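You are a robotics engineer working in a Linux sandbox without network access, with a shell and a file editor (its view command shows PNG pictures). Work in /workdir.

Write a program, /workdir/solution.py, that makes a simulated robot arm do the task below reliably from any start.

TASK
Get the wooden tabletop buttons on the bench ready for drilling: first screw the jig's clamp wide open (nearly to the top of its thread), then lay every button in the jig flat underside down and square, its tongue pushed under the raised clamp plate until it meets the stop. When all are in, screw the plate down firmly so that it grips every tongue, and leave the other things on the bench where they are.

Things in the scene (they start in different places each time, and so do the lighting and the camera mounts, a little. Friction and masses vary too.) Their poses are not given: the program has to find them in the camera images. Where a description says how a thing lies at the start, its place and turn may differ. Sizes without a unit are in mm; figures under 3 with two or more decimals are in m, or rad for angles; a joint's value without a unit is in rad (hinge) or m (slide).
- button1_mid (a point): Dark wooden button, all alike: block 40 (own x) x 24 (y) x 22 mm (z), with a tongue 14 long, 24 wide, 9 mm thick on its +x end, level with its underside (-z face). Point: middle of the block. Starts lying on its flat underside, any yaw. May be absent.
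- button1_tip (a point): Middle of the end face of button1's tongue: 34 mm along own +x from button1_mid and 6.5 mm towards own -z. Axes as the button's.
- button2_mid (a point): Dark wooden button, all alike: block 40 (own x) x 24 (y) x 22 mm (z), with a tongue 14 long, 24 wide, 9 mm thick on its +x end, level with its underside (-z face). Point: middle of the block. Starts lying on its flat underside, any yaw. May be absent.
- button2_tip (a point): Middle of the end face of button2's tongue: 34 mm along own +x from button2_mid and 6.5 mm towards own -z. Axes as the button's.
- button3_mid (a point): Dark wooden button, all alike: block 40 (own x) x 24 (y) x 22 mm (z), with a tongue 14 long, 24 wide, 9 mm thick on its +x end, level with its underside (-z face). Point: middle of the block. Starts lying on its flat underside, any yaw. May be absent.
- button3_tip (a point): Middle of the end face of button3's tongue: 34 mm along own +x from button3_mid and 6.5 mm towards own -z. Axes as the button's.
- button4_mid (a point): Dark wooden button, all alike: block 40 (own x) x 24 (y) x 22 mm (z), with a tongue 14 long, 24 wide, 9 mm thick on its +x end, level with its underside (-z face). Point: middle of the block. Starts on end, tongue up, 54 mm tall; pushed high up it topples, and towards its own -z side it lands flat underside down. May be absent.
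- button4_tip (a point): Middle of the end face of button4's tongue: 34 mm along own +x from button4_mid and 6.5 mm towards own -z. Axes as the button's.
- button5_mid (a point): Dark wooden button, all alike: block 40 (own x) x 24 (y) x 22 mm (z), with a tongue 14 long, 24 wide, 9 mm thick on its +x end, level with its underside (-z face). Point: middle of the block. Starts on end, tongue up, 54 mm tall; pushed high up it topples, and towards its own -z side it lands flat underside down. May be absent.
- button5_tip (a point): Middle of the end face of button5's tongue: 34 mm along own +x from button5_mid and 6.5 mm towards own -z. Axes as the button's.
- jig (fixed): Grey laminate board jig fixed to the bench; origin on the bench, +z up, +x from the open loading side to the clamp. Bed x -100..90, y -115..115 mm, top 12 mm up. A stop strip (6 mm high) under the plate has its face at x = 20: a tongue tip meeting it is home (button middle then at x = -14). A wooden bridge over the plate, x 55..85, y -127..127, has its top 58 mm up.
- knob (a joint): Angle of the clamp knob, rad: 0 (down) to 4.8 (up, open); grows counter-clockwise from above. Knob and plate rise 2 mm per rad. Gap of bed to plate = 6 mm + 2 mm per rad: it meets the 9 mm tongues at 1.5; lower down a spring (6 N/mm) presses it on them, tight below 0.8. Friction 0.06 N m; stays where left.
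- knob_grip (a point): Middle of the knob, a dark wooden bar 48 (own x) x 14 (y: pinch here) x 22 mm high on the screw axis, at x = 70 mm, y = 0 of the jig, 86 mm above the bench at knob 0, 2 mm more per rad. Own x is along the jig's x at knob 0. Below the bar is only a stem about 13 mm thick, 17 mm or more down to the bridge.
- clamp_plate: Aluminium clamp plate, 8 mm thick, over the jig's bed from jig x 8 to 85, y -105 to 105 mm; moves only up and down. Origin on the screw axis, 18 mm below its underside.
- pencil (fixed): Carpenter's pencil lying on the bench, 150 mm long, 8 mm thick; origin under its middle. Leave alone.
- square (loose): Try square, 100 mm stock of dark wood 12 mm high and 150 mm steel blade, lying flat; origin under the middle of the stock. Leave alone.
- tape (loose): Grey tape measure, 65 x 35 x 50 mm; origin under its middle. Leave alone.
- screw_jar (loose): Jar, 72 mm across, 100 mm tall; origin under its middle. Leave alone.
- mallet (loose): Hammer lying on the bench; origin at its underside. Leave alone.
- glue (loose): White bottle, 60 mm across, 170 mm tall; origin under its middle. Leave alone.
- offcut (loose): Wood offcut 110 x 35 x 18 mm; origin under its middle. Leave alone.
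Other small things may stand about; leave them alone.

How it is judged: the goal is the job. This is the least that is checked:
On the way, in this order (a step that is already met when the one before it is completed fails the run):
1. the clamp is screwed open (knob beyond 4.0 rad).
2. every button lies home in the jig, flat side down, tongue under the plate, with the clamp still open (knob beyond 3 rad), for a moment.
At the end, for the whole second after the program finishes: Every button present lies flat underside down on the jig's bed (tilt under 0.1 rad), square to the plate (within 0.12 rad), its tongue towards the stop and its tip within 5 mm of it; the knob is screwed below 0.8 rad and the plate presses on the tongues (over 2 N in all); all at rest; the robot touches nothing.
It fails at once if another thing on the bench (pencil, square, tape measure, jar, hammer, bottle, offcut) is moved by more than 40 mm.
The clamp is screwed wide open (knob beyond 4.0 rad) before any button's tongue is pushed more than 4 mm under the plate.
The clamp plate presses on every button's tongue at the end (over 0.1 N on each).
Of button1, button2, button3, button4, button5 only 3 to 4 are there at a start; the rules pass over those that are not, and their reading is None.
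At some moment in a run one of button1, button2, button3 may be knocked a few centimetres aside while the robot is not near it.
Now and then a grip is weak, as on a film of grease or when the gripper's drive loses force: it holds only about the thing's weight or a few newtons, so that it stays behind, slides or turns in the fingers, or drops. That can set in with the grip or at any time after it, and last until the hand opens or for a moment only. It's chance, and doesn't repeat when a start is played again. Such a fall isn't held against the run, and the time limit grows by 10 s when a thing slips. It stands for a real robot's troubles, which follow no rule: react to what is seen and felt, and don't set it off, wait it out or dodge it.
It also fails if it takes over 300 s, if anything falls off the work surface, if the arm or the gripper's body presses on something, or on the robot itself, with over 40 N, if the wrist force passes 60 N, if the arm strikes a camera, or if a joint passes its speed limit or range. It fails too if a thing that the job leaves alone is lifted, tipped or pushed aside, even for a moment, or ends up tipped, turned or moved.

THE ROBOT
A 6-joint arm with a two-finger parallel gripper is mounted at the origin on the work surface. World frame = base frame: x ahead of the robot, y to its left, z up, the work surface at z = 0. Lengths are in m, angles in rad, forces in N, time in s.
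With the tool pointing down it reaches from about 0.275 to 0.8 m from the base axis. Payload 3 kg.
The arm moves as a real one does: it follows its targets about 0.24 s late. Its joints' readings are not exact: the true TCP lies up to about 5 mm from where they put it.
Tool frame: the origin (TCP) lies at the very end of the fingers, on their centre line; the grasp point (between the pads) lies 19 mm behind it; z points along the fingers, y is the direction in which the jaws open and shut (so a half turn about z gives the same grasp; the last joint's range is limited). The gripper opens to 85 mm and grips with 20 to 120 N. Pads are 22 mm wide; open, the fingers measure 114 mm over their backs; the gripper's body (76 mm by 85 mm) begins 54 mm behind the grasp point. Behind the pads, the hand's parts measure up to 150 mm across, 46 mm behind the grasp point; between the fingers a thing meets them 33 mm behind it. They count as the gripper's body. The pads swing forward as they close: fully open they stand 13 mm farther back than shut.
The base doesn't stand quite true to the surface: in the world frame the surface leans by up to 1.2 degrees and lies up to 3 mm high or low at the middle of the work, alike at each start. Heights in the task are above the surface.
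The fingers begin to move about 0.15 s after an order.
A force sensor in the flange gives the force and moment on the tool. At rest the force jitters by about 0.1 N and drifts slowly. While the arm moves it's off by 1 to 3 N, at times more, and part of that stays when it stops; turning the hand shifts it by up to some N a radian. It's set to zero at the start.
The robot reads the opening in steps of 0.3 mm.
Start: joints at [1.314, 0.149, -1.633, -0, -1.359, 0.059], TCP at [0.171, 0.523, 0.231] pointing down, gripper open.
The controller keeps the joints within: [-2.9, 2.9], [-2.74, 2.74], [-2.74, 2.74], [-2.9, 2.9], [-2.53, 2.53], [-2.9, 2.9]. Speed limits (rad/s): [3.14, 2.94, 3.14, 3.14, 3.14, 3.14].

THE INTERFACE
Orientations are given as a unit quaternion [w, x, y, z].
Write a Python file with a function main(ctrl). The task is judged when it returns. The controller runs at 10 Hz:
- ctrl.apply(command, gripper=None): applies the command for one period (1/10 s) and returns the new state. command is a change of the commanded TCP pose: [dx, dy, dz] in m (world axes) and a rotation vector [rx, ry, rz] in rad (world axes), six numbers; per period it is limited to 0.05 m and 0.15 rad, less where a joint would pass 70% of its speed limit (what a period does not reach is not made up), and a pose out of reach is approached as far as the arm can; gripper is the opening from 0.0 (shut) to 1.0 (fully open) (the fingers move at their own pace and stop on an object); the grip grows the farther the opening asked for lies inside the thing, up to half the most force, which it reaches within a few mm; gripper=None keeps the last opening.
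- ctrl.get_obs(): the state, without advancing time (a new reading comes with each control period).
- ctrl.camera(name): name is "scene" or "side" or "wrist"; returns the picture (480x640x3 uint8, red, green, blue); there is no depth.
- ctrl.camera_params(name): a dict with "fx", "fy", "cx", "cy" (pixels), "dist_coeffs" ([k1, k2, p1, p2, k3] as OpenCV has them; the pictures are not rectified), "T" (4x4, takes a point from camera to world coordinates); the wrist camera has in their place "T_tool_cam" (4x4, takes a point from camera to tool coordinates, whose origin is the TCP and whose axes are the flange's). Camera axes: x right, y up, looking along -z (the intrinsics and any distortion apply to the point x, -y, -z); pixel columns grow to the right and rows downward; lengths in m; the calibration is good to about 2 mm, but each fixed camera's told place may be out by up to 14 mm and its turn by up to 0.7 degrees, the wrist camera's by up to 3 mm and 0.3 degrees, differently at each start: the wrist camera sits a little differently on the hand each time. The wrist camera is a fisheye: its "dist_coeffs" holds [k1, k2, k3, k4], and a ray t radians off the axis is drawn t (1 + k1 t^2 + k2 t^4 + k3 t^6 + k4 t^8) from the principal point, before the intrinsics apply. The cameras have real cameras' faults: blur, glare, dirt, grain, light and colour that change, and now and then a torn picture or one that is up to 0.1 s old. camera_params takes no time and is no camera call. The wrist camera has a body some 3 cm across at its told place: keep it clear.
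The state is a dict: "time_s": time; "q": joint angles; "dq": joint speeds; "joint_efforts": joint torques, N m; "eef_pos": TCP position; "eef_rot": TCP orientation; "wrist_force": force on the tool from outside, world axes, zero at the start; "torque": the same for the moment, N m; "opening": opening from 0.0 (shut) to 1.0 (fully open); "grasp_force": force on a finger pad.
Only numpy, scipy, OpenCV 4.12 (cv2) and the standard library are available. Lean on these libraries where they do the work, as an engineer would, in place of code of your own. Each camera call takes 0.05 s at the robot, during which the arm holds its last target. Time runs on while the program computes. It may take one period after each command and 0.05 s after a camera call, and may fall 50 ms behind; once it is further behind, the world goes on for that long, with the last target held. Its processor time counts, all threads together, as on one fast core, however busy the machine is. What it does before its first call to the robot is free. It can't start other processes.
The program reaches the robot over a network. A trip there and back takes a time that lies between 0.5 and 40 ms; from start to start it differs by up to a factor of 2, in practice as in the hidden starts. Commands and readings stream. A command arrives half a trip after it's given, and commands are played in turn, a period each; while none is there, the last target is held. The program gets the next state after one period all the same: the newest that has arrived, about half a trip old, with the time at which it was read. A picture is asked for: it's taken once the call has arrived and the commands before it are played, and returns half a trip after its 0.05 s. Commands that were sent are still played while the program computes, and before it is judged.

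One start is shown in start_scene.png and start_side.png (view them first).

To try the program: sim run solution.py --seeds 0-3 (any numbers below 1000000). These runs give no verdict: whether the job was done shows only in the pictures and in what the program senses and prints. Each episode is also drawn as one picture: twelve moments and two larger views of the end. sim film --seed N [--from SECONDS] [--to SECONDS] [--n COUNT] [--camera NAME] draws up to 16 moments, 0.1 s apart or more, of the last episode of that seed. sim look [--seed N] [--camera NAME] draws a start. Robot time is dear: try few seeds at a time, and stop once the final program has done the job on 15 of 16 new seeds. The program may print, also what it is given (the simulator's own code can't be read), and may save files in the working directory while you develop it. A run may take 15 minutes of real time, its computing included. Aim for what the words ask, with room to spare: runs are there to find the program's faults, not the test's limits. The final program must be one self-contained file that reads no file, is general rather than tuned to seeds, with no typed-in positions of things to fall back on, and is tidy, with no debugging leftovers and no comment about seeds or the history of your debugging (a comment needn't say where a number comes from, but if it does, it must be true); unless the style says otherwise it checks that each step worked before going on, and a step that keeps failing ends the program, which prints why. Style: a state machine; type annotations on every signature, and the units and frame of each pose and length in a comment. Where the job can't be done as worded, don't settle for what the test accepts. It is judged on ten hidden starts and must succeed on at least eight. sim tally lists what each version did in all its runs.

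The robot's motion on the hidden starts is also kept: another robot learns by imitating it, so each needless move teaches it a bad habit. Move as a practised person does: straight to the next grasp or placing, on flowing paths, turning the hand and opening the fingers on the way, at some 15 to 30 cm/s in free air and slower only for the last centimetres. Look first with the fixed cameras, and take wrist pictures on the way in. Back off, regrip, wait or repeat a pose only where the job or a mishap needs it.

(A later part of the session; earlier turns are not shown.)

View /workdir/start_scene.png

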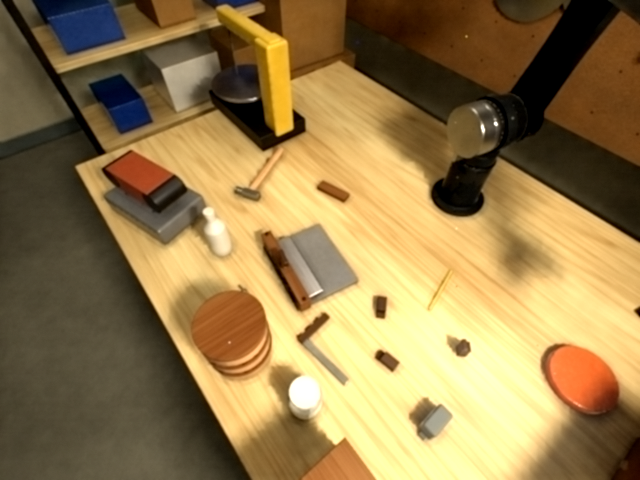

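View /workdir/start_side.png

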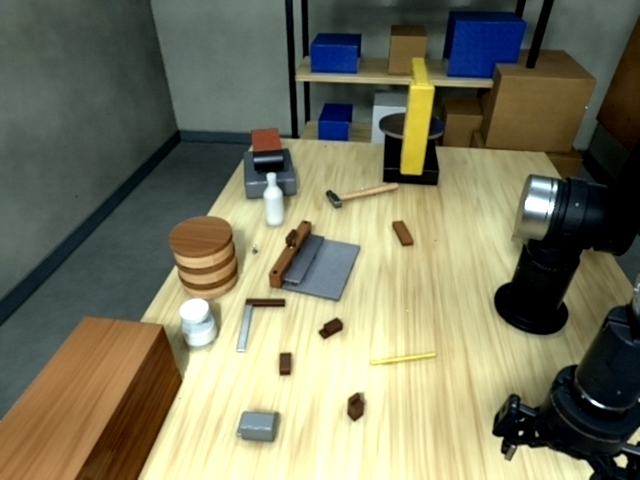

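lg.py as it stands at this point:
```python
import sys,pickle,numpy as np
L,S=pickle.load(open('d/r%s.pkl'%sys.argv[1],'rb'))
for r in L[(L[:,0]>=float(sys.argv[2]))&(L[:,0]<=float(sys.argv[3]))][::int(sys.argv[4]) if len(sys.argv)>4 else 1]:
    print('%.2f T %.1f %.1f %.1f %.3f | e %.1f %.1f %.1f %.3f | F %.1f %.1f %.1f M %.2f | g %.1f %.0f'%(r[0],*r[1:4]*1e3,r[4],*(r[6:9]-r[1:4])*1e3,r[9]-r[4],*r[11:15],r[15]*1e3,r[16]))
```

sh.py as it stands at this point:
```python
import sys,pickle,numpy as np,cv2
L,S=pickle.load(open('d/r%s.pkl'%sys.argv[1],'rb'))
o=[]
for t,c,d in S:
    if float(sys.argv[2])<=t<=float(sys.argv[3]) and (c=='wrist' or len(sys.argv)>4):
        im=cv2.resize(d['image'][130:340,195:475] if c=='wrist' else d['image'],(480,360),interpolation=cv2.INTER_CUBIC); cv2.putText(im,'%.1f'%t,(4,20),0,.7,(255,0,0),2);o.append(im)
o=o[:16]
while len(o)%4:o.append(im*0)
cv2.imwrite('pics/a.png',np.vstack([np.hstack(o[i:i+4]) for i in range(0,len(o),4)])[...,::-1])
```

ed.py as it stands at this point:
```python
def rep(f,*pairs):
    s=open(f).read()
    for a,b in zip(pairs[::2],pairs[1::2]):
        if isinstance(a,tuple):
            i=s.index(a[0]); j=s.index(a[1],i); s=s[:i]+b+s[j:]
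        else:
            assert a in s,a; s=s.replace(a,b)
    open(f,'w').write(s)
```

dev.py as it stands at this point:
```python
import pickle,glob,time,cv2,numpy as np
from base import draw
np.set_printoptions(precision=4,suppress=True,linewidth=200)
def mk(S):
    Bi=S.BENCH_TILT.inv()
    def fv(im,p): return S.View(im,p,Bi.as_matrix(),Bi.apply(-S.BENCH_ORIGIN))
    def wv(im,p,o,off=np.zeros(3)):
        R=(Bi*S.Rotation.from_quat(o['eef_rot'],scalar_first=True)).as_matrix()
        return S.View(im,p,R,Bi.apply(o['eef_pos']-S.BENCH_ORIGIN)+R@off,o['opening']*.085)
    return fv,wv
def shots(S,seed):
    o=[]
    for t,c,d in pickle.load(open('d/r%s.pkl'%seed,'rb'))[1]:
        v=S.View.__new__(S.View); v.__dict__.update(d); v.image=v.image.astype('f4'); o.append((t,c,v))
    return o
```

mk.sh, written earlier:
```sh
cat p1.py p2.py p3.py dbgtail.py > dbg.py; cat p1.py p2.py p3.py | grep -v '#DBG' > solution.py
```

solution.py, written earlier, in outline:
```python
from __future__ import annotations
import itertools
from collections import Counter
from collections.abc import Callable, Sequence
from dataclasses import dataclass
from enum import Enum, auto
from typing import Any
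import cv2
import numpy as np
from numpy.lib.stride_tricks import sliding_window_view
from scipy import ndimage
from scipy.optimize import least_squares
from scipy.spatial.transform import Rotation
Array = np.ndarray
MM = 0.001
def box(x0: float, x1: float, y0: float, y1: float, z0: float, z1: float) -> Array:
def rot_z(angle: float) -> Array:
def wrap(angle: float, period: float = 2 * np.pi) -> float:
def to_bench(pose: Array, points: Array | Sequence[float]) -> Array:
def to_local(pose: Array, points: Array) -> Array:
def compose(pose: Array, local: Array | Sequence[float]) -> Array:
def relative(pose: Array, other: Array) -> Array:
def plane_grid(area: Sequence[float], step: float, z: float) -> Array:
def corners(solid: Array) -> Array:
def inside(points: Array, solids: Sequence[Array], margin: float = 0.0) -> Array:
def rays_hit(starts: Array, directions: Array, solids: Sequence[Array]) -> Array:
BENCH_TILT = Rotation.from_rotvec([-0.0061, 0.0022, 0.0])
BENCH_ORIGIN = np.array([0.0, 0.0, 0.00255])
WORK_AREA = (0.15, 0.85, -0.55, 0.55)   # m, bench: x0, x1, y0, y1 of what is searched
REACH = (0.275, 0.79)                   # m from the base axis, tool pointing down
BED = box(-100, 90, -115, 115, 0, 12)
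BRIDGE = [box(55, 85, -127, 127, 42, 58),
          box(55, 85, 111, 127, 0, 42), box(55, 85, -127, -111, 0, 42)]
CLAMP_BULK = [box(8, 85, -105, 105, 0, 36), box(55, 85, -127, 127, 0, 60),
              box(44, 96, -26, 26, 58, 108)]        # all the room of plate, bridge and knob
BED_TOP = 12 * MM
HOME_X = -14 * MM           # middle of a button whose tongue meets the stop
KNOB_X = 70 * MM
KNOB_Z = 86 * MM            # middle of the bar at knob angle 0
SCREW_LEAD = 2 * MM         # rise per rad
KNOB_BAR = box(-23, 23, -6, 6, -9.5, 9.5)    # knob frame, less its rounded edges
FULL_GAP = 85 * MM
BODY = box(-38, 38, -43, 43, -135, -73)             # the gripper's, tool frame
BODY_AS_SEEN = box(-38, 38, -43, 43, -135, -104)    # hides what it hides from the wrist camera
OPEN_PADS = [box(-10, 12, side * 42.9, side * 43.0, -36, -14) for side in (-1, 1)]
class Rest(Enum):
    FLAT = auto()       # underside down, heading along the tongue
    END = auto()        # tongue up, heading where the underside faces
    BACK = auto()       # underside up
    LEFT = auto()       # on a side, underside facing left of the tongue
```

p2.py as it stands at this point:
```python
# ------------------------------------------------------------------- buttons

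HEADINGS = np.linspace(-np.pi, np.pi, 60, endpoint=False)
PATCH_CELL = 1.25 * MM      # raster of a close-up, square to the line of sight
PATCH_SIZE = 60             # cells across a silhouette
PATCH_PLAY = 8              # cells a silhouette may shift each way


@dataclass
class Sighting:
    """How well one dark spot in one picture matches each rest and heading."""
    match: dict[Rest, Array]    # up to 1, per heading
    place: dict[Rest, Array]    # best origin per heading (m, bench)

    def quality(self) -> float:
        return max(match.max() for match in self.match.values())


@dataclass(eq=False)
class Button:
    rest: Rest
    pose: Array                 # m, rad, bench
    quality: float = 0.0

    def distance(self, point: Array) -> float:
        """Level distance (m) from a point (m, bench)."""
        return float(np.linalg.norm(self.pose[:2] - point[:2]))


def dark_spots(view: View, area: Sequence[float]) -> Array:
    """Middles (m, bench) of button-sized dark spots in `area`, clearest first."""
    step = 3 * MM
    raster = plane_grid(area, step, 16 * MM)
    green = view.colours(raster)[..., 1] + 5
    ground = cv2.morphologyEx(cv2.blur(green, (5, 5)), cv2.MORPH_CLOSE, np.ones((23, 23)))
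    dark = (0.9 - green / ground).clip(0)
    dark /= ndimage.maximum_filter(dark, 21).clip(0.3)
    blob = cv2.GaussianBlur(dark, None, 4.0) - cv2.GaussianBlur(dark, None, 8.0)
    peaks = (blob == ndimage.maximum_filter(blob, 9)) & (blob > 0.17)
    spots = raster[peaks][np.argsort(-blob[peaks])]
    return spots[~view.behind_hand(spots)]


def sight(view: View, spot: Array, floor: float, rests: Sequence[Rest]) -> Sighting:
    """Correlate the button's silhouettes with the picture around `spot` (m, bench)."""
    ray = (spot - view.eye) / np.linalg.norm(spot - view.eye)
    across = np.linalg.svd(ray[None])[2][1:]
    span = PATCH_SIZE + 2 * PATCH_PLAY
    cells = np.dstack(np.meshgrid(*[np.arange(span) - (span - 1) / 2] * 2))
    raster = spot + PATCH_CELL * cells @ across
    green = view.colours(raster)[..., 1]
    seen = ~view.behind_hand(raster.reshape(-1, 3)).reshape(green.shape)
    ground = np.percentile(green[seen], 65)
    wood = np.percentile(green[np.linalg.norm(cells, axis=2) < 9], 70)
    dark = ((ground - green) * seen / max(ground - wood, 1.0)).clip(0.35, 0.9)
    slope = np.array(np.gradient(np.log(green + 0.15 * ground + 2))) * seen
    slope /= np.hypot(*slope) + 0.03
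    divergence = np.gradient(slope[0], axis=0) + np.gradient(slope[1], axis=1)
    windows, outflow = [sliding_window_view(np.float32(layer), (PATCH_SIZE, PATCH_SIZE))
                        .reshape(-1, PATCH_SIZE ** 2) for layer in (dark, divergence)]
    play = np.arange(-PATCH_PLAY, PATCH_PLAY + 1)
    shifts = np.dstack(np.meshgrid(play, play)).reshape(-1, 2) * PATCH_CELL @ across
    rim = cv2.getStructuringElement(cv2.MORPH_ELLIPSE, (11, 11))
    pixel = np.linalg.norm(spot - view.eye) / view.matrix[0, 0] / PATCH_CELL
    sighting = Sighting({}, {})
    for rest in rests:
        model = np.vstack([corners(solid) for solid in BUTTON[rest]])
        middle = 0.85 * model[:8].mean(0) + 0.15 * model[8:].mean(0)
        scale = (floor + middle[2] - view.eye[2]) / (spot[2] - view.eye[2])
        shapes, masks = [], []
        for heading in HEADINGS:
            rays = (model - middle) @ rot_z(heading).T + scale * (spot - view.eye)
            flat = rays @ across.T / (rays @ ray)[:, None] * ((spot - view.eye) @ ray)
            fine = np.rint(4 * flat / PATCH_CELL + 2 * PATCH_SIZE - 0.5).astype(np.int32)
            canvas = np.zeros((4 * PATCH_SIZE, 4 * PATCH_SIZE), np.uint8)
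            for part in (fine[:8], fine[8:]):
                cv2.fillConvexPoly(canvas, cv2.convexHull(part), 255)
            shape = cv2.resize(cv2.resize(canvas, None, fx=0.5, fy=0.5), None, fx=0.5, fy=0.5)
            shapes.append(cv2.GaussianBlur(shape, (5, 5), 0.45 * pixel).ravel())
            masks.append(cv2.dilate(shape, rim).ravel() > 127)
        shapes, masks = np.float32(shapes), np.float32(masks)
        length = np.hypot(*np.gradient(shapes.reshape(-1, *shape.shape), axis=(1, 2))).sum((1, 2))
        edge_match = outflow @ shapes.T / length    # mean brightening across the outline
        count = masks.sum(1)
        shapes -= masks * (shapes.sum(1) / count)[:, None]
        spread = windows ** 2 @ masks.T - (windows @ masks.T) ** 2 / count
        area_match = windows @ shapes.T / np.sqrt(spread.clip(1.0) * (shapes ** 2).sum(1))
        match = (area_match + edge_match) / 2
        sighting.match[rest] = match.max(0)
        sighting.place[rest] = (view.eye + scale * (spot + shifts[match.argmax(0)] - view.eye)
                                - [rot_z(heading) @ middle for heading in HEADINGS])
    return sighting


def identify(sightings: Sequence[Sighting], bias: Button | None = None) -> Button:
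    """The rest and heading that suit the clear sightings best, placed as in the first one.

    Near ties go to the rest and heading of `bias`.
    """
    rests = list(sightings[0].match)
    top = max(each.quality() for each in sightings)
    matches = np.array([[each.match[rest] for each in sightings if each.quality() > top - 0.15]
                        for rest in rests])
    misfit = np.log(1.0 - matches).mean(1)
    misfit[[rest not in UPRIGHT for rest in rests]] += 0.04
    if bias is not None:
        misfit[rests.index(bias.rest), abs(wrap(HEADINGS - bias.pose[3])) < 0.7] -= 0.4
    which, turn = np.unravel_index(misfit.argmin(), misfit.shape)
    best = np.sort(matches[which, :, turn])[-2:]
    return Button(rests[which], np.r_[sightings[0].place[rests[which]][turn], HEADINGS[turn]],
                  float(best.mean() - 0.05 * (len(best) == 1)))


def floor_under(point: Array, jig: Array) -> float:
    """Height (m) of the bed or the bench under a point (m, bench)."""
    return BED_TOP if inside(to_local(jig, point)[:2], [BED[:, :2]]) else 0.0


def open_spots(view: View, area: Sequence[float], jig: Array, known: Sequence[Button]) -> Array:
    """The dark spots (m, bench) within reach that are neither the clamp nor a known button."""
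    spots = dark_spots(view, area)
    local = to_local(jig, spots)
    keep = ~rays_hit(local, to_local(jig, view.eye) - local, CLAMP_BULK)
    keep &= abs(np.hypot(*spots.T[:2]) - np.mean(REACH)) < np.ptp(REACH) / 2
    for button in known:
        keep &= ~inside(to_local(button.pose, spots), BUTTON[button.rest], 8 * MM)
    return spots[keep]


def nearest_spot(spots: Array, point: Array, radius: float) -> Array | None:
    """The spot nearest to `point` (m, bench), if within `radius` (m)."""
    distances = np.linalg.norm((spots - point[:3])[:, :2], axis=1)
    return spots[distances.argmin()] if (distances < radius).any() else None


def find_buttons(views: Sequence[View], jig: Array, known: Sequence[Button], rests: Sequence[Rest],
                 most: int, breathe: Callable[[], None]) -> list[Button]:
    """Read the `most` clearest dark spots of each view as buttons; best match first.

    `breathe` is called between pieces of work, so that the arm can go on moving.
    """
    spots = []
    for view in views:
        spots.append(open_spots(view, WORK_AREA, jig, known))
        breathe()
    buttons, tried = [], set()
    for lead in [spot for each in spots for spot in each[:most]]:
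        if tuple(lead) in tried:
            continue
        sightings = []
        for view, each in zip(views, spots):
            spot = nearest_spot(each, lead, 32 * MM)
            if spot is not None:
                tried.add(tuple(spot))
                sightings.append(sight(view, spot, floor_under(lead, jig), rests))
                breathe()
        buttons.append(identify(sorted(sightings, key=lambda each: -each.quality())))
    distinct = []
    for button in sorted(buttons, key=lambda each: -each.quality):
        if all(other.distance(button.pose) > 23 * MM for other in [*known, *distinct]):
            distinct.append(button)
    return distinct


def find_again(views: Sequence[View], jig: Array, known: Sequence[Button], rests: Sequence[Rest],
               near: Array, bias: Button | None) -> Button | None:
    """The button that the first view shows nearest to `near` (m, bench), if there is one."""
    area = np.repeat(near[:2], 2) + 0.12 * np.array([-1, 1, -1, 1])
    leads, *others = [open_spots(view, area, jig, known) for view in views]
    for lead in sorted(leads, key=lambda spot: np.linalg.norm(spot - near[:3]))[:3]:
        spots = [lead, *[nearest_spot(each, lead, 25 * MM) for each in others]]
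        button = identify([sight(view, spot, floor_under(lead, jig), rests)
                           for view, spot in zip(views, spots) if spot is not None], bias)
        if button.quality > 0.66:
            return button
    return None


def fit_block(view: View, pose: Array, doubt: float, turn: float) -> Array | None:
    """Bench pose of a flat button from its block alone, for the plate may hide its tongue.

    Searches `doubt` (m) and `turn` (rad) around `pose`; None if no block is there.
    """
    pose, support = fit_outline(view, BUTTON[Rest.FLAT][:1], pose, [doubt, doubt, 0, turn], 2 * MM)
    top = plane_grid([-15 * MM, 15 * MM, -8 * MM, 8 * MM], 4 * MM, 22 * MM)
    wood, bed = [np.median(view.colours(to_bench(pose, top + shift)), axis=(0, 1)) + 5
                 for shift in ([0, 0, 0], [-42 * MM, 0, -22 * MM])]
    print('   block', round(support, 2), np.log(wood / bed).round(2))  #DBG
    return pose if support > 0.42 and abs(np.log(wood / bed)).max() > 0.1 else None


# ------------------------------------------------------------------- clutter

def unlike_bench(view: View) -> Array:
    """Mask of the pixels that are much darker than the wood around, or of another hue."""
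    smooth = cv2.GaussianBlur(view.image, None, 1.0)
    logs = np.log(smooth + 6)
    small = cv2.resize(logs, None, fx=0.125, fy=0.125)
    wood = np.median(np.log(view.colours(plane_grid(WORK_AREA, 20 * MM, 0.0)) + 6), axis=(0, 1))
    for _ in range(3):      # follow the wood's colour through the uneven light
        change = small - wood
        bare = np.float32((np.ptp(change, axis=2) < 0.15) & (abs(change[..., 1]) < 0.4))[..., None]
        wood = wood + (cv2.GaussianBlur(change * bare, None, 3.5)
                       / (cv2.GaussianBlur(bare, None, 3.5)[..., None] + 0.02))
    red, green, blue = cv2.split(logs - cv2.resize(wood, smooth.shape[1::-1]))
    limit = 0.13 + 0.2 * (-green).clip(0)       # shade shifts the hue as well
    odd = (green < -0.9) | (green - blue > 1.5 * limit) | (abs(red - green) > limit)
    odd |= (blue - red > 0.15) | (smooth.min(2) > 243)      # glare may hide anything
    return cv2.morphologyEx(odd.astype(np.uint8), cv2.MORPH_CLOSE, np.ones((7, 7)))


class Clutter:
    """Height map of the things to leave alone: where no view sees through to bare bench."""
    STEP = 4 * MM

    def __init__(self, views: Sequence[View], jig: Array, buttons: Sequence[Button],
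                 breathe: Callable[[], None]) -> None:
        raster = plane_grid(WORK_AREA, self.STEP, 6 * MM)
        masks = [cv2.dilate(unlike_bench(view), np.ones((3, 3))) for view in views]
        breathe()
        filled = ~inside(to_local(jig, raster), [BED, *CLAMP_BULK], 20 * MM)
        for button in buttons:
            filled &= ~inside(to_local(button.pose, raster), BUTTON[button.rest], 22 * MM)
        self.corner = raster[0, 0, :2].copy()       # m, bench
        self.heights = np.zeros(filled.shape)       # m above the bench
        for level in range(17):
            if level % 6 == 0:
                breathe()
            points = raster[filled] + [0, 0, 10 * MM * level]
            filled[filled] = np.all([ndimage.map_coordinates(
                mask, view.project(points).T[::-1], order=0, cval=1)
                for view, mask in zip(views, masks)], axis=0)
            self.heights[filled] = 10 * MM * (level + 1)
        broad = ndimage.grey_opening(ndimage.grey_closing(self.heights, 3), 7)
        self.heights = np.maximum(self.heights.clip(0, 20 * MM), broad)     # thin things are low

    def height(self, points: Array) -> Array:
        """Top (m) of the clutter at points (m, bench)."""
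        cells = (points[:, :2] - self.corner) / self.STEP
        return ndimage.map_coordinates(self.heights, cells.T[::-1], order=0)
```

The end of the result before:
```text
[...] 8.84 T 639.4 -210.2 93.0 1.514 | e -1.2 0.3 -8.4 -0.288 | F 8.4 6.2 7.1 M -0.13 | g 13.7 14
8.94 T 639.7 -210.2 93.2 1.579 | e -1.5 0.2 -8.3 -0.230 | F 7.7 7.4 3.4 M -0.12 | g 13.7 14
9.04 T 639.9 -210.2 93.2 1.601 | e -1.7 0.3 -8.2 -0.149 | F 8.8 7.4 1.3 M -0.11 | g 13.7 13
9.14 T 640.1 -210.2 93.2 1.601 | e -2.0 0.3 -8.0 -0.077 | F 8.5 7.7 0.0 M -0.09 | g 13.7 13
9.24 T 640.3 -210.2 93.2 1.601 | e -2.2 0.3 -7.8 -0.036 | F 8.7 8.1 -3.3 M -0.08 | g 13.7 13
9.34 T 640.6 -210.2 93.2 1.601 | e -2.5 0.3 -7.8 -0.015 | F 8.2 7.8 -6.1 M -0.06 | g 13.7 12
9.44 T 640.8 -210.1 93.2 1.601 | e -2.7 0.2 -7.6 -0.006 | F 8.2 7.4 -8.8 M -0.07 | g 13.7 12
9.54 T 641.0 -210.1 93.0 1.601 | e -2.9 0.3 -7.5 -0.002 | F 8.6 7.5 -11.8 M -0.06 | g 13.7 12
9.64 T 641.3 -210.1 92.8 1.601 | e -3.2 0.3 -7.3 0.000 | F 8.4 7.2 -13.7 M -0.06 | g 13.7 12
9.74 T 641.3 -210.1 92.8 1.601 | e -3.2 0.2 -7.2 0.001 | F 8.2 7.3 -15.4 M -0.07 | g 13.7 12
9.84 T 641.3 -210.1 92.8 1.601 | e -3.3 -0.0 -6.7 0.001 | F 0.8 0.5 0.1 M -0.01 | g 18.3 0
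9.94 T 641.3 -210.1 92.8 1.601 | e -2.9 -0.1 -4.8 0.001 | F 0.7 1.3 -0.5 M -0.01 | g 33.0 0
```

```bash
cd /workdir; python3 lg.py 1 12.1 14.6;echo; python3 lg.py 1 16.3 19;echo; python3 lg.py 1 24.7 25.8; echo;  python3 lg.py 1 45.2 46.7; echo; python3 lg.py 1 87.3 89; python3 sh.py 1 10 48
```

View /workdir/pics/a.png

```text
12.10 T 598.4 -6.9 60.3 1.152 | e 1.5 -2.8 9.1 0.001 | F 0.5 0.5 -1.2 M -0.01 | g 40.1 0
12.20 T 598.4 -6.9 60.3 1.152 | e 0.7 -1.4 4.5 -0.000 | F -0.1 0.5 -0.1 M 0.01 | g 40.1 0
12.30 T 598.4 -6.9 60.3 1.152 | e 0.7 -0.6 2.7 -0.000 | F -0.1 0.3 1.0 M -0.00 | g 40.1 0
12.52 T 599.7 -5.0 60.3 1.150 | e -1.0 -1.7 1.3 0.002 | F -0.5 0.1 1.3 M 0.02 | g 40.1 0
12.62 T 602.3 -1.3 57.8 1.145 | e -3.8 -4.9 3.2 0.006 | F -0.0 0.2 1.4 M 0.02 | g 40.1 0
12.72 T 605.0 2.4 50.2 1.140 | e -7.2 -7.1 8.6 0.008 | F -0.9 -0.6 1.2 M 0.03 | g 40.1 0
12.82 T 606.3 4.3 37.5 1.138 | e -8.0 -6.2 16.9 0.007 | F 0.1 -0.0 0.3 M -0.00 | g 40.1 0
12.92 T 606.3 4.3 24.2 1.138 | e -4.6 -3.2 24.4 0.004 | F 0.4 0.0 1.1 M 0.00 | g 40.1 0
13.02 T 606.3 4.3 14.6 1.138 | e -2.0 -1.2 24.7 0.003 | F -0.6 -0.6 0.9 M -0.01 | g 40.1 0
13.12 T 606.3 4.3 9.4 1.138 | e -0.4 -0.2 19.6 0.001 | F -0.2 0.6 0.4 M 0.01 | g 40.1 0
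13.22 T 606.3 4.3 7.4 1.138 | e 0.9 0.2 13.2 0.000 | F 0.4 -0.1 0.9 M -0.00 | g 40.1 0
13.32 T 606.3 4.3 6.7 1.138 | e 1.9 0.3 8.4 0.000 | F 0.2 0.8 0.3 M -0.00 | g 40.1 0
13.42 T 606.3 4.3 6.7 1.138 | e 2.6 0.4 5.5 -0.000 | F -0.3 -0.2 0.4 M 0.01 | g 40.1 0
13.52 T 606.3 4.3 6.7 1.138 | e 2.4 0.4 3.6 -0.000 | F 0.1 0.5 0.7 M 0.00 | g 40.1 0
13.62 T 606.3 4.3 6.7 1.138 | e 1.3 0.4 2.1 -0.000 | F -0.3 -0.1 -0.2 M 0.01 | g 40.1 0
13.72 T 606.3 4.3 6.7 1.138 | e 0.8 0.4 1.4 -0.000 | F -0.4 0.1 -0.1 M 0.00 | g 40.1 0
13.82 T 606.3 4.3 6.7 1.138 | e 0.5 0.3 1.1 -0.000 | F 0.4 0.3 -0.5 M -0.00 | g 35.3 0
13.92 T 606.3 4.3 6.7 1.138 | e 0.4 0.3 1.0 -0.000 | F -0.0 0.5 4.6 M 0.01 | g 23.4 23
14.02 T 606.3 4.3 6.7 1.138 | e 0.5 0.4 1.0 -0.000 | F -0.6 0.4 7.8 M 0.01 | g 23.4 26
14.12 T 606.3 4.3 9.6 1.138 | e 0.5 0.4 -2.0 -0.000 | F -0.6 0.3 8.0 M 0.00 | g 23.4 26
14.22 T 606.3 4.3 18.4 1.138 | e 0.5 0.3 -10.7 -0.000 | F -0.5 0.3 7.8 M 0.02 | g 23.4 26
14.32 T 606.3 4.3 33.1 1.138 | e 0.4 0.3 -25.4 -0.000 | F 2.9 0.5 1.0 M 0.01 | g 23.4 25
14.42 T 606.3 4.3 50.7 1.138 | e -2.4 0.1 -38.9 -0.000 | F -0.2 0.1 -1.9 M -0.00 | g 23.4 25
14.52 T 606.3 4.3 68.3 1.138 | e -5.0 -0.2 -44.4 -0.000 | F -1.2 0.8 -1.4 M 0.01 | g 23.4 25

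16.32 T 552.9 -309.4 47.9 0.193 | e 4.4 15.9 54.2 0.047 | F -3.0 0.1 0.6 M -0.01 | g 23.4 25
16.42 T 552.9 -309.4 33.9 0.193 | e 4.4 6.3 48.2 0.021 | F -4.1 -0.4 -0.2 M -0.01 | g 23.4 25
16.52 T 552.9 -309.4 25.7 0.193 | e 5.2 1.6 38.9 0.009 | F -4.4 -0.2 0.2 M -0.00 | g 23.4 25
16.62 T 552.9 -309.4 21.4 0.193 | e 3.7 0.6 26.3 0.004 | F -3.2 0.1 -0.3 M 0.01 | g 23.4 25
16.72 T 552.9 -309.4 19.5 0.193 | e 1.8 0.7 15.5 0.002 | F -4.1 0.1 -0.5 M -0.02 | g 23.4 25
16.82 T 552.9 -309.4 18.3 0.193 | e 1.1 0.8 9.2 0.001 | F -4.2 0.1 -0.7 M -0.01 | g 23.4 25
16.92 T 553.8 -309.2 17.9 0.193 | e 0.0 0.4 5.5 0.000 | F -3.5 -0.3 -0.1 M -0.01 | g 23.4 25
17.02 T 556.4 -308.7 17.9 0.193 | e -2.6 -0.2 3.2 -0.000 | F -3.8 -0.4 0.2 M -0.02 | g 23.4 25
17.12 T 560.8 -307.9 17.9 0.193 | e -7.3 -0.9 1.2 -0.002 | F -2.9 -1.8 2.9 M 0.00 | g 23.4 26
17.22 T 565.2 -307.0 17.9 0.193 | e -12.0 -1.5 -1.2 -0.004 | F -5.0 0.4 2.6 M 0.01 | g 23.4 29
17.32 T 567.9 -306.5 17.9 0.193 | e -11.6 -3.5 -1.7 -0.007 | F -4.0 -0.5 -1.2 M -0.02 | g 23.4 29
17.42 T 569.2 -306.2 17.9 0.193 | e -7.5 -4.2 -0.9 -0.007 | F -4.0 -0.4 -0.5 M -0.01 | g 23.4 29
17.52 T 569.9 -306.1 17.9 0.193 | e -4.8 -2.6 -0.4 -0.005 | F -3.6 -0.4 -0.5 M -0.02 | g 23.4 29
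17.62 T 570.8 -305.9 17.9 0.193 | e -3.3 -1.3 -0.2 -0.003 | F -4.2 0.3 -0.5 M -0.01 | g 23.4 29
17.72 T 571.7 -305.7 17.9 0.193 | e -2.5 -0.4 0.1 -0.001 | F -3.9 0.5 -0.7 M -0.00 | g 23.4 29
17.82 T 572.6 -305.6 17.9 0.193 | e -2.1 -0.1 0.3 -0.001 | F -4.1 0.3 -0.4 M 0.00 | g 23.4 29
17.92 T 573.4 -305.4 17.9 0.193 | e -2.1 -0.0 0.4 -0.001 | F -6.0 0.2 1.0 M 0.01 | g 23.4 29
18.02 T 574.3 -305.2 17.9 0.193 | e -2.6 -0.2 0.4 0.000 | F -6.8 0.4 1.0 M 0.01 | g 23.4 29
18.12 T 575.2 -305.1 17.9 0.193 | e -2.5 -0.2 0.4 0.000 | F -6.2 0.3 1.1 M 0.02 | g 23.4 29
18.22 T 575.9 -304.9 17.9 0.193 | e -2.2 -0.2 0.4 0.000 | F -6.6 0.1 1.5 M 0.01 | g 23.4 29
18.32 T 576.3 -304.8 17.9 0.193 | e -1.7 -0.1 0.5 0.000 | F -6.6 0.1 0.9 M -0.00 | g 23.4 29
18.42 T 576.5 -304.8 17.9 0.193 | e -1.0 -0.0 0.5 0.000 | F -7.0 0.3 1.2 M 0.03 | g 23.4 29
18.52 T 576.5 -304.8 17.9 0.193 | e -0.5 0.0 0.5 0.000 | F -7.1 0.4 1.2 M 0.02 | g 23.4 29
18.62 T 576.5 -304.8 17.9 0.193 | e -0.2 0.2 0.5 0.000 | F -6.7 0.7 0.8 M 0.02 | g 23.4 29
18.72 T 576.5 -304.8 17.9 0.193 | e 0.0 0.1 0.6 0.000 | F -3.9 -0.6 0.0 M -0.02 | g 27.9 0
18.82 T 576.5 -304.8 17.9 0.193 | e 0.4 0.0 0.8 0.000 | F -4.1 -0.5 -0.2 M -0.01 | g 34.0 0
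18.92 T 576.5 -304.8 20.7 0.193 | e 0.3 0.0 -2.0 0.000 | F -4.1 -0.7 -0.2 M -0.02 | g 34.0 0

24.71 T 451.9 280.6 8.2 -0.887 | e 0.2 0.5 1.0 -0.000 | F -8.2 2.5 10.7 M -0.07 | g 23.4 25
24.81 T 451.9 280.6 10.9 -0.887 | e 0.3 0.5 -1.8 -0.000 | F -5.7 3.3 0.0 M -0.07 | g 23.1 24
24.91 T 451.9 280.6 19.0 -0.887 | e 0.3 0.5 -9.9 -0.000 | F -5.7 3.2 -0.2 M -0.06 | g 23.9 6
25.01 T 451.9 280.6 32.5 -0.887 | e 0.0 0.3 -23.3 -0.000 | F -4.9 3.3 -0.7 M -0.06 | g 23.9 2
25.11 T 451.9 280.6 48.7 -0.887 | e -2.4 -1.4 -34.6 -0.000 | F -5.1 3.6 -0.3 M -0.07 | g 23.9 1
25.21 T 452.6 276.3 62.2 -0.878 | e -4.6 1.6 -36.9 -0.008 | F -6.1 3.1 -0.3 M -0.07 | g 23.1 0
25.31 T 454.8 263.5 70.3 -0.852 | e -5.3 14.3 -29.4 -0.030 | F -5.8 3.2 0.2 M -0.07 | g 22.6 0
25.41 T 458.4 242.2 73.0 -0.810 | e -6.0 32.0 -17.6 -0.061 | F -6.1 3.4 0.4 M -0.08 | g 22.6 0
25.51 T 462.7 216.6 73.0 -0.758 | e -5.1 48.7 -5.7 -0.088 | F -5.7 4.2 -0.7 M -0.07 | g 22.6 0
25.61 T 467.0 191.1 73.0 -0.707 | e -4.4 58.0 0.9 -0.104 | F -5.6 3.6 0.4 M -0.06 | g 22.6 0
25.71 T 471.4 165.5 73.0 -0.655 | e -5.2 61.4 2.9 -0.113 | F -5.3 2.0 -0.4 M -0.06 | g 22.6 0

45.25 T 524.7 -260.1 19.7 0.220 | e 1.8 -0.6 14.1 0.000 | F -3.8 0.0 0.6 M -0.00 | g 40.1 0
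45.35 T 524.7 -260.1 19.0 0.220 | e 2.8 -1.0 9.4 -0.000 | F -2.9 -0.2 0.6 M -0.01 | g 40.1 0
45.45 T 524.7 -260.1 19.0 0.220 | e 2.0 -0.6 5.3 -0.000 | F -3.6 -0.4 0.3 M 0.00 | g 40.1 0
45.55 T 524.7 -260.1 19.0 0.220 | e 1.0 -0.2 2.8 -0.000 | F -3.6 -0.4 0.1 M -0.01 | g 40.1 0
45.65 T 524.7 -260.1 19.0 0.220 | e 0.7 -0.0 1.8 -0.000 | F -3.9 -0.4 0.1 M -0.00 | g 40.1 0
45.75 T 524.7 -260.1 19.0 0.220 | e 0.5 0.1 1.3 -0.000 | F -3.7 -0.9 0.3 M -0.02 | g 40.1 0
45.85 T 524.7 -260.1 19.0 0.220 | e 0.4 0.2 1.0 -0.000 | F -3.8 -0.7 0.1 M -0.01 | g 35.3 0
45.95 T 524.7 -260.1 19.0 0.220 | e 0.3 0.2 0.9 -0.000 | F -4.9 -0.5 6.5 M -0.02 | g 23.4 23
46.05 T 524.7 -260.1 19.0 0.220 | e 0.3 0.1 0.9 -0.000 | F -5.4 0.1 10.1 M -0.02 | g 23.4 26
46.15 T 526.2 -259.8 18.9 0.218 | e -1.1 -0.1 1.1 0.002 | F -5.3 0.0 9.9 M -0.04 | g 23.4 26
46.25 T 530.6 -258.9 18.7 0.211 | e -5.7 -1.1 1.3 0.008 | F -5.7 -0.1 11.0 M 0.06 | g 23.4 26
46.35 T 536.6 -257.6 18.3 0.202 | e -11.4 -2.2 1.5 0.013 | F -21.0 -3.0 40.6 M 0.13 | g 23.4 30
46.45 T 528.6 -259.2 19.3 0.202 | e -1.9 -0.3 -0.5 0.007 | F -22.9 -5.7 30.4 M -0.00 | g 23.4 29
46.55 T 525.2 -259.9 19.8 0.202 | e 2.7 1.1 -2.1 0.004 | F -3.0 -1.0 -0.2 M -0.01 | g 27.9 0
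46.65 T 525.2 -259.9 19.8 0.202 | e 2.7 1.3 -2.2 0.003 | F -3.8 -0.9 -0.0 M -0.01 | g 34.0 0

87.35 T 531.5 -192.8 73.0 0.065 | e -7.9 62.3 6.3 -0.121 | F -4.8 1.0 -0.2 M -0.02 | g 23.1 25
87.45 T 535.9 -218.2 69.7 0.116 | e -7.9 62.2 9.8 -0.121 | F -3.2 0.4 0.3 M -0.01 | g 23.1 25
87.55 T 539.6 -239.4 60.6 0.159 | e -7.0 57.9 18.3 -0.113 | F -3.5 1.9 -0.1 M -0.01 | g 23.1 25
87.65 T 541.8 -252.2 46.9 0.184 | e -4.8 46.0 28.9 -0.091 | F -4.5 0.4 -1.8 M -0.02 | g 23.1 25
87.75 T 542.6 -256.4 33.9 0.193 | e -3.9 29.9 34.6 -0.060 | F -4.4 -1.6 0.2 M -0.01 | g 23.1 25
87.85 T 542.6 -256.4 25.7 0.193 | e -2.4 15.3 31.8 -0.033 | F -4.1 0.3 -0.0 M 0.02 | g 23.1 25
87.95 T 542.6 -256.4 21.4 0.193 | e -1.3 7.0 24.5 -0.017 | F -3.2 -0.8 -0.0 M -0.00 | g 23.1 25
88.05 T 542.6 -256.4 19.5 0.193 | e 0.0 4.5 19.3 -0.007 | F -9.6 13.5 43.3 M -0.11 | g 23.4 33
88.15 T 542.6 -253.2 33.0 0.193 | e 1.9 -0.2 2.3 -0.001 | F -15.2 19.9 48.3 M -0.12 | g 23.4 38
```

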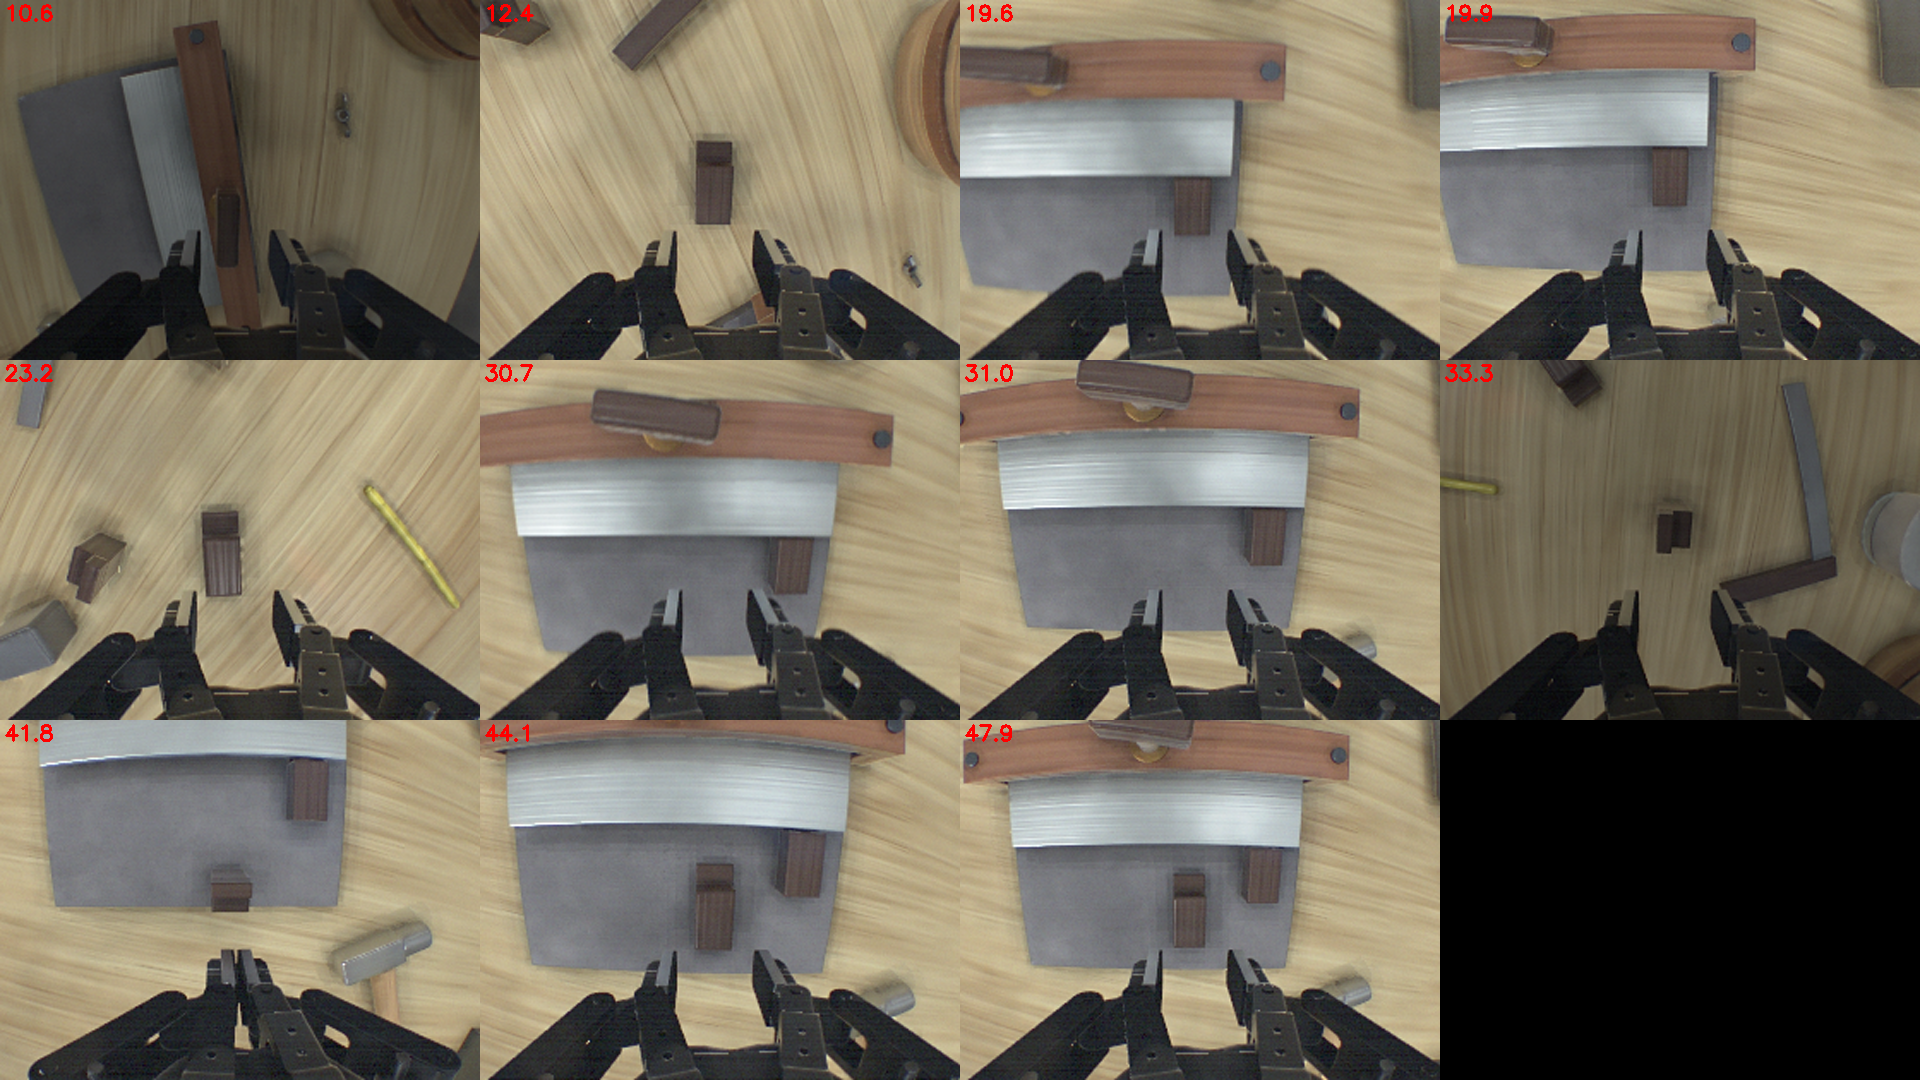

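```bash
cd /workdir; python3 - <<'E'
from ed import rep
rep('p2.py',("        sighting.place[rest] = (view.eye","    return sighting"),"""        rays = spot + shifts[match.argmax(0)] - view.eye
        sighting.place[rest] = (view.eye + rays * (floor + middle[2] - view.eye[2]) / rays[:, 2:]
                                - [rot_z(heading) @ middle for heading in HEADINGS])
""","    green = view.colours(raster)[..., 1]\n","    green = lightness(view, raster)\n","green = view.colours(raster)[..., 1] + 5","green = lightness(view, raster)",
"def dark_spots",'''def lightness(view: View, raster: Array) -> Array:
    """The picture on a raster (m, bench) in one channel, in which red-brown is darkest."""
    red, green, _ = cv2.split(cv2.GaussianBlur(view.colours(raster), None, SIG) + 6)
    return green * (green / red) ** POW


def dark_spots''',"0.45 * pixel","max(0.45 * pixel, TS)")
E
sh mk.sh; cat > t9.py <<'E'
from dev import *
import solution as S
from solution import *
fv,wv=mk(S)
sh=[(t,v) for t,c,v in shots(S,1) if c=='wrist']
def at(t): return min(sh,key=lambda a:abs(a[0]-t))[1]
F,E=Rest.FLAT,Rest.END
T=[(at(12.4),F,[.606,.004,0,1.14]),(at(23.2),F,[.452,.28,0,-.89]),(at(33.3),E,[.54,.166,0,-3.06]),(at(41.8),E,[.493,-.265,.012,.2]),(at(44.1),F,[.525,-.26,.012,.22]),(at(47.9),F,[.525,-.26,.012,.22])]
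e=[pickle.load(open(f,'rb')) for f in sorted(glob.glob('d/e1_*'))]
for k in(0,1):
  for d,bs in((e[0],[(F,[.46,.355,0,2.7]),(E,[.425,.27,0,.3]),(F,[.63,.235,0,1.2]),(E,[.56,.11,0,-.62])]),(e[2],[(F,[.49,.31,0,1.2]),(F,[.61,.255,0,-.7]),(E,[.525,.02,0,2.85]),(E,[.46,.2,0,-2.7])])):
    v=wv(d['shots'][k][0],d['P']['wrist'],d['shots'][k][1]); T+=[(v,*b) for b in bs]
D=[pickle.load(open('d/s%d.pkl'%i,'rb')) for i in (3,6,8,9,11)]
VV=[]
for d in D:
    V=[fv(d[c][0],d[c+'_p']) for c in('scene','side')];ps,_=find_jig(V);jig=np.mean(ps,0)
    for v,q in zip(V,ps): v.eye+=(jig-q)[:3]
    VV.append((V,jig))
for S.SIG,S.POW,S.TS in[(.3,0,0),(.7,0,0),(.7,1,0),(.7,2,0),(.7,3,0),(1.,1,0)]:
    o=[]
    for v,r,p in T:
        p=np.array(p);sp=nearest_spot(dark_spots(v,np.repeat(p[:2],2)+[-.12,.12,-.12,.12]),p,.03)
        if sp is None: o.append('none');continue
        b=identify([sight(v,sp,p[2],list(Rest))]); o.append('%.2f%s'%(b.quality,'' if b.rest==r and abs(wrap(b.pose[3]-p[3]))<.3 else b.rest.name[0]))
    print(S.SIG,S.POW,*o)
    print('    ',[[round(b.quality,2) for b in find_buttons(V,j,[],UPRIGHT,8,lambda:0)[:5]] for V,j in VV])
E
OMP_NUM_THREADS=1 python3 t9.py
```

```text
0.3 0 0.80 0.74B 0.59 0.62 0.64 0.63B 0.71B 0.76 0.82 0.83 0.75 0.67 none 0.83 0.76 0.77 0.71 0.75 0.64F 0.68 0.81 0.61
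     [[0.91, 0.9, 0.83, 0.83, 0.68], [0.87, 0.85, 0.82, 0.61, 0.59], [0.87, 0.84, 0.83, 0.8, 0.65], [0.86, 0.85, 0.81, 0.63, 0.6], [0.87, 0.86, 0.85, 0.85, 0.63]]
0.7 0 0.84 0.79B 0.63 0.65 0.68 0.66B 0.72F 0.77 0.83 0.86 0.77 0.71E 0.79 0.84 0.78 0.78 0.77 0.78 0.66F 0.69 0.82 0.63
     [[0.9, 0.9, 0.83, 0.83, 0.68], [0.87, 0.85, 0.82, 0.62, 0.59], [0.87, 0.84, 0.83, 0.8, 0.65], [0.86, 0.85, 0.81, 0.64, 0.6], [0.87, 0.86, 0.85, 0.85, 0.63]]
0.7 1 0.84 0.80B 0.63 0.69 0.76 0.75B 0.73 0.78 0.85 0.86 0.78 0.73 0.81 0.85 0.79 0.81 0.79 0.79 0.66F 0.69 0.84 0.63
     [[0.92, 0.91, 0.85, 0.84, 0.67], [0.87, 0.84, 0.8, 0.65, 0.62], [0.88, 0.86, 0.85, 0.82, 0.64], [0.87, 0.86, 0.82, 0.66, 0.62], [0.88, 0.87, 0.86, 0.85, 0.63]]
0.7 2 0.85 0.80B 0.64 0.71 0.81 0.79B 0.74 0.79 0.86 0.87 0.80 0.75 0.81 0.85 0.79 0.81 0.79 0.80 0.64F 0.69 0.85 0.62
     [[0.92, 0.92, 0.85, 0.85, 0.7], [0.87, 0.82, 0.78, 0.63, 0.62], [0.89, 0.87, 0.86, 0.82, 0.65], [0.88, 0.87, 0.82, 0.68, 0.64], [0.88, 0.88, 0.87, 0.86, 0.62]]
0.7 3 0.85 0.80B 0.64 0.71 0.83 0.82B 0.74 0.79 0.87 0.87 0.81 0.76 0.81 0.86 0.78 0.81 0.79 0.81 0.62F 0.69 0.86 0.61
     [[0.92, 0.92, 0.85, 0.85, 0.7], [0.86, 0.8, 0.75, 0.62, 0.62], [0.89, 0.87, 0.86, 0.83, 0.66], [0.88, 0.87, 0.82, 0.69, 0.64], [0.89, 0.88, 0.87, 0.86, 0.62]]
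1.0 1 0.84 0.80B 0.65 0.70 0.77 0.76B 0.73F 0.78 0.86 0.87 0.78 0.73E 0.81 0.85 0.79 0.80 0.79 0.79 0.67F 0.69 0.84 0.63
     [[0.92, 0.91, 0.84, 0.84, 0.67], [0.87, 0.84, 0.8, 0.66, 0.62], [0.88, 0.86, 0.85, 0.82, 0.64], [0.87, 0.86, 0.82, 0.66, 0.62], [0.87, 0.87, 0.86, 0.84, 0.63]]
```

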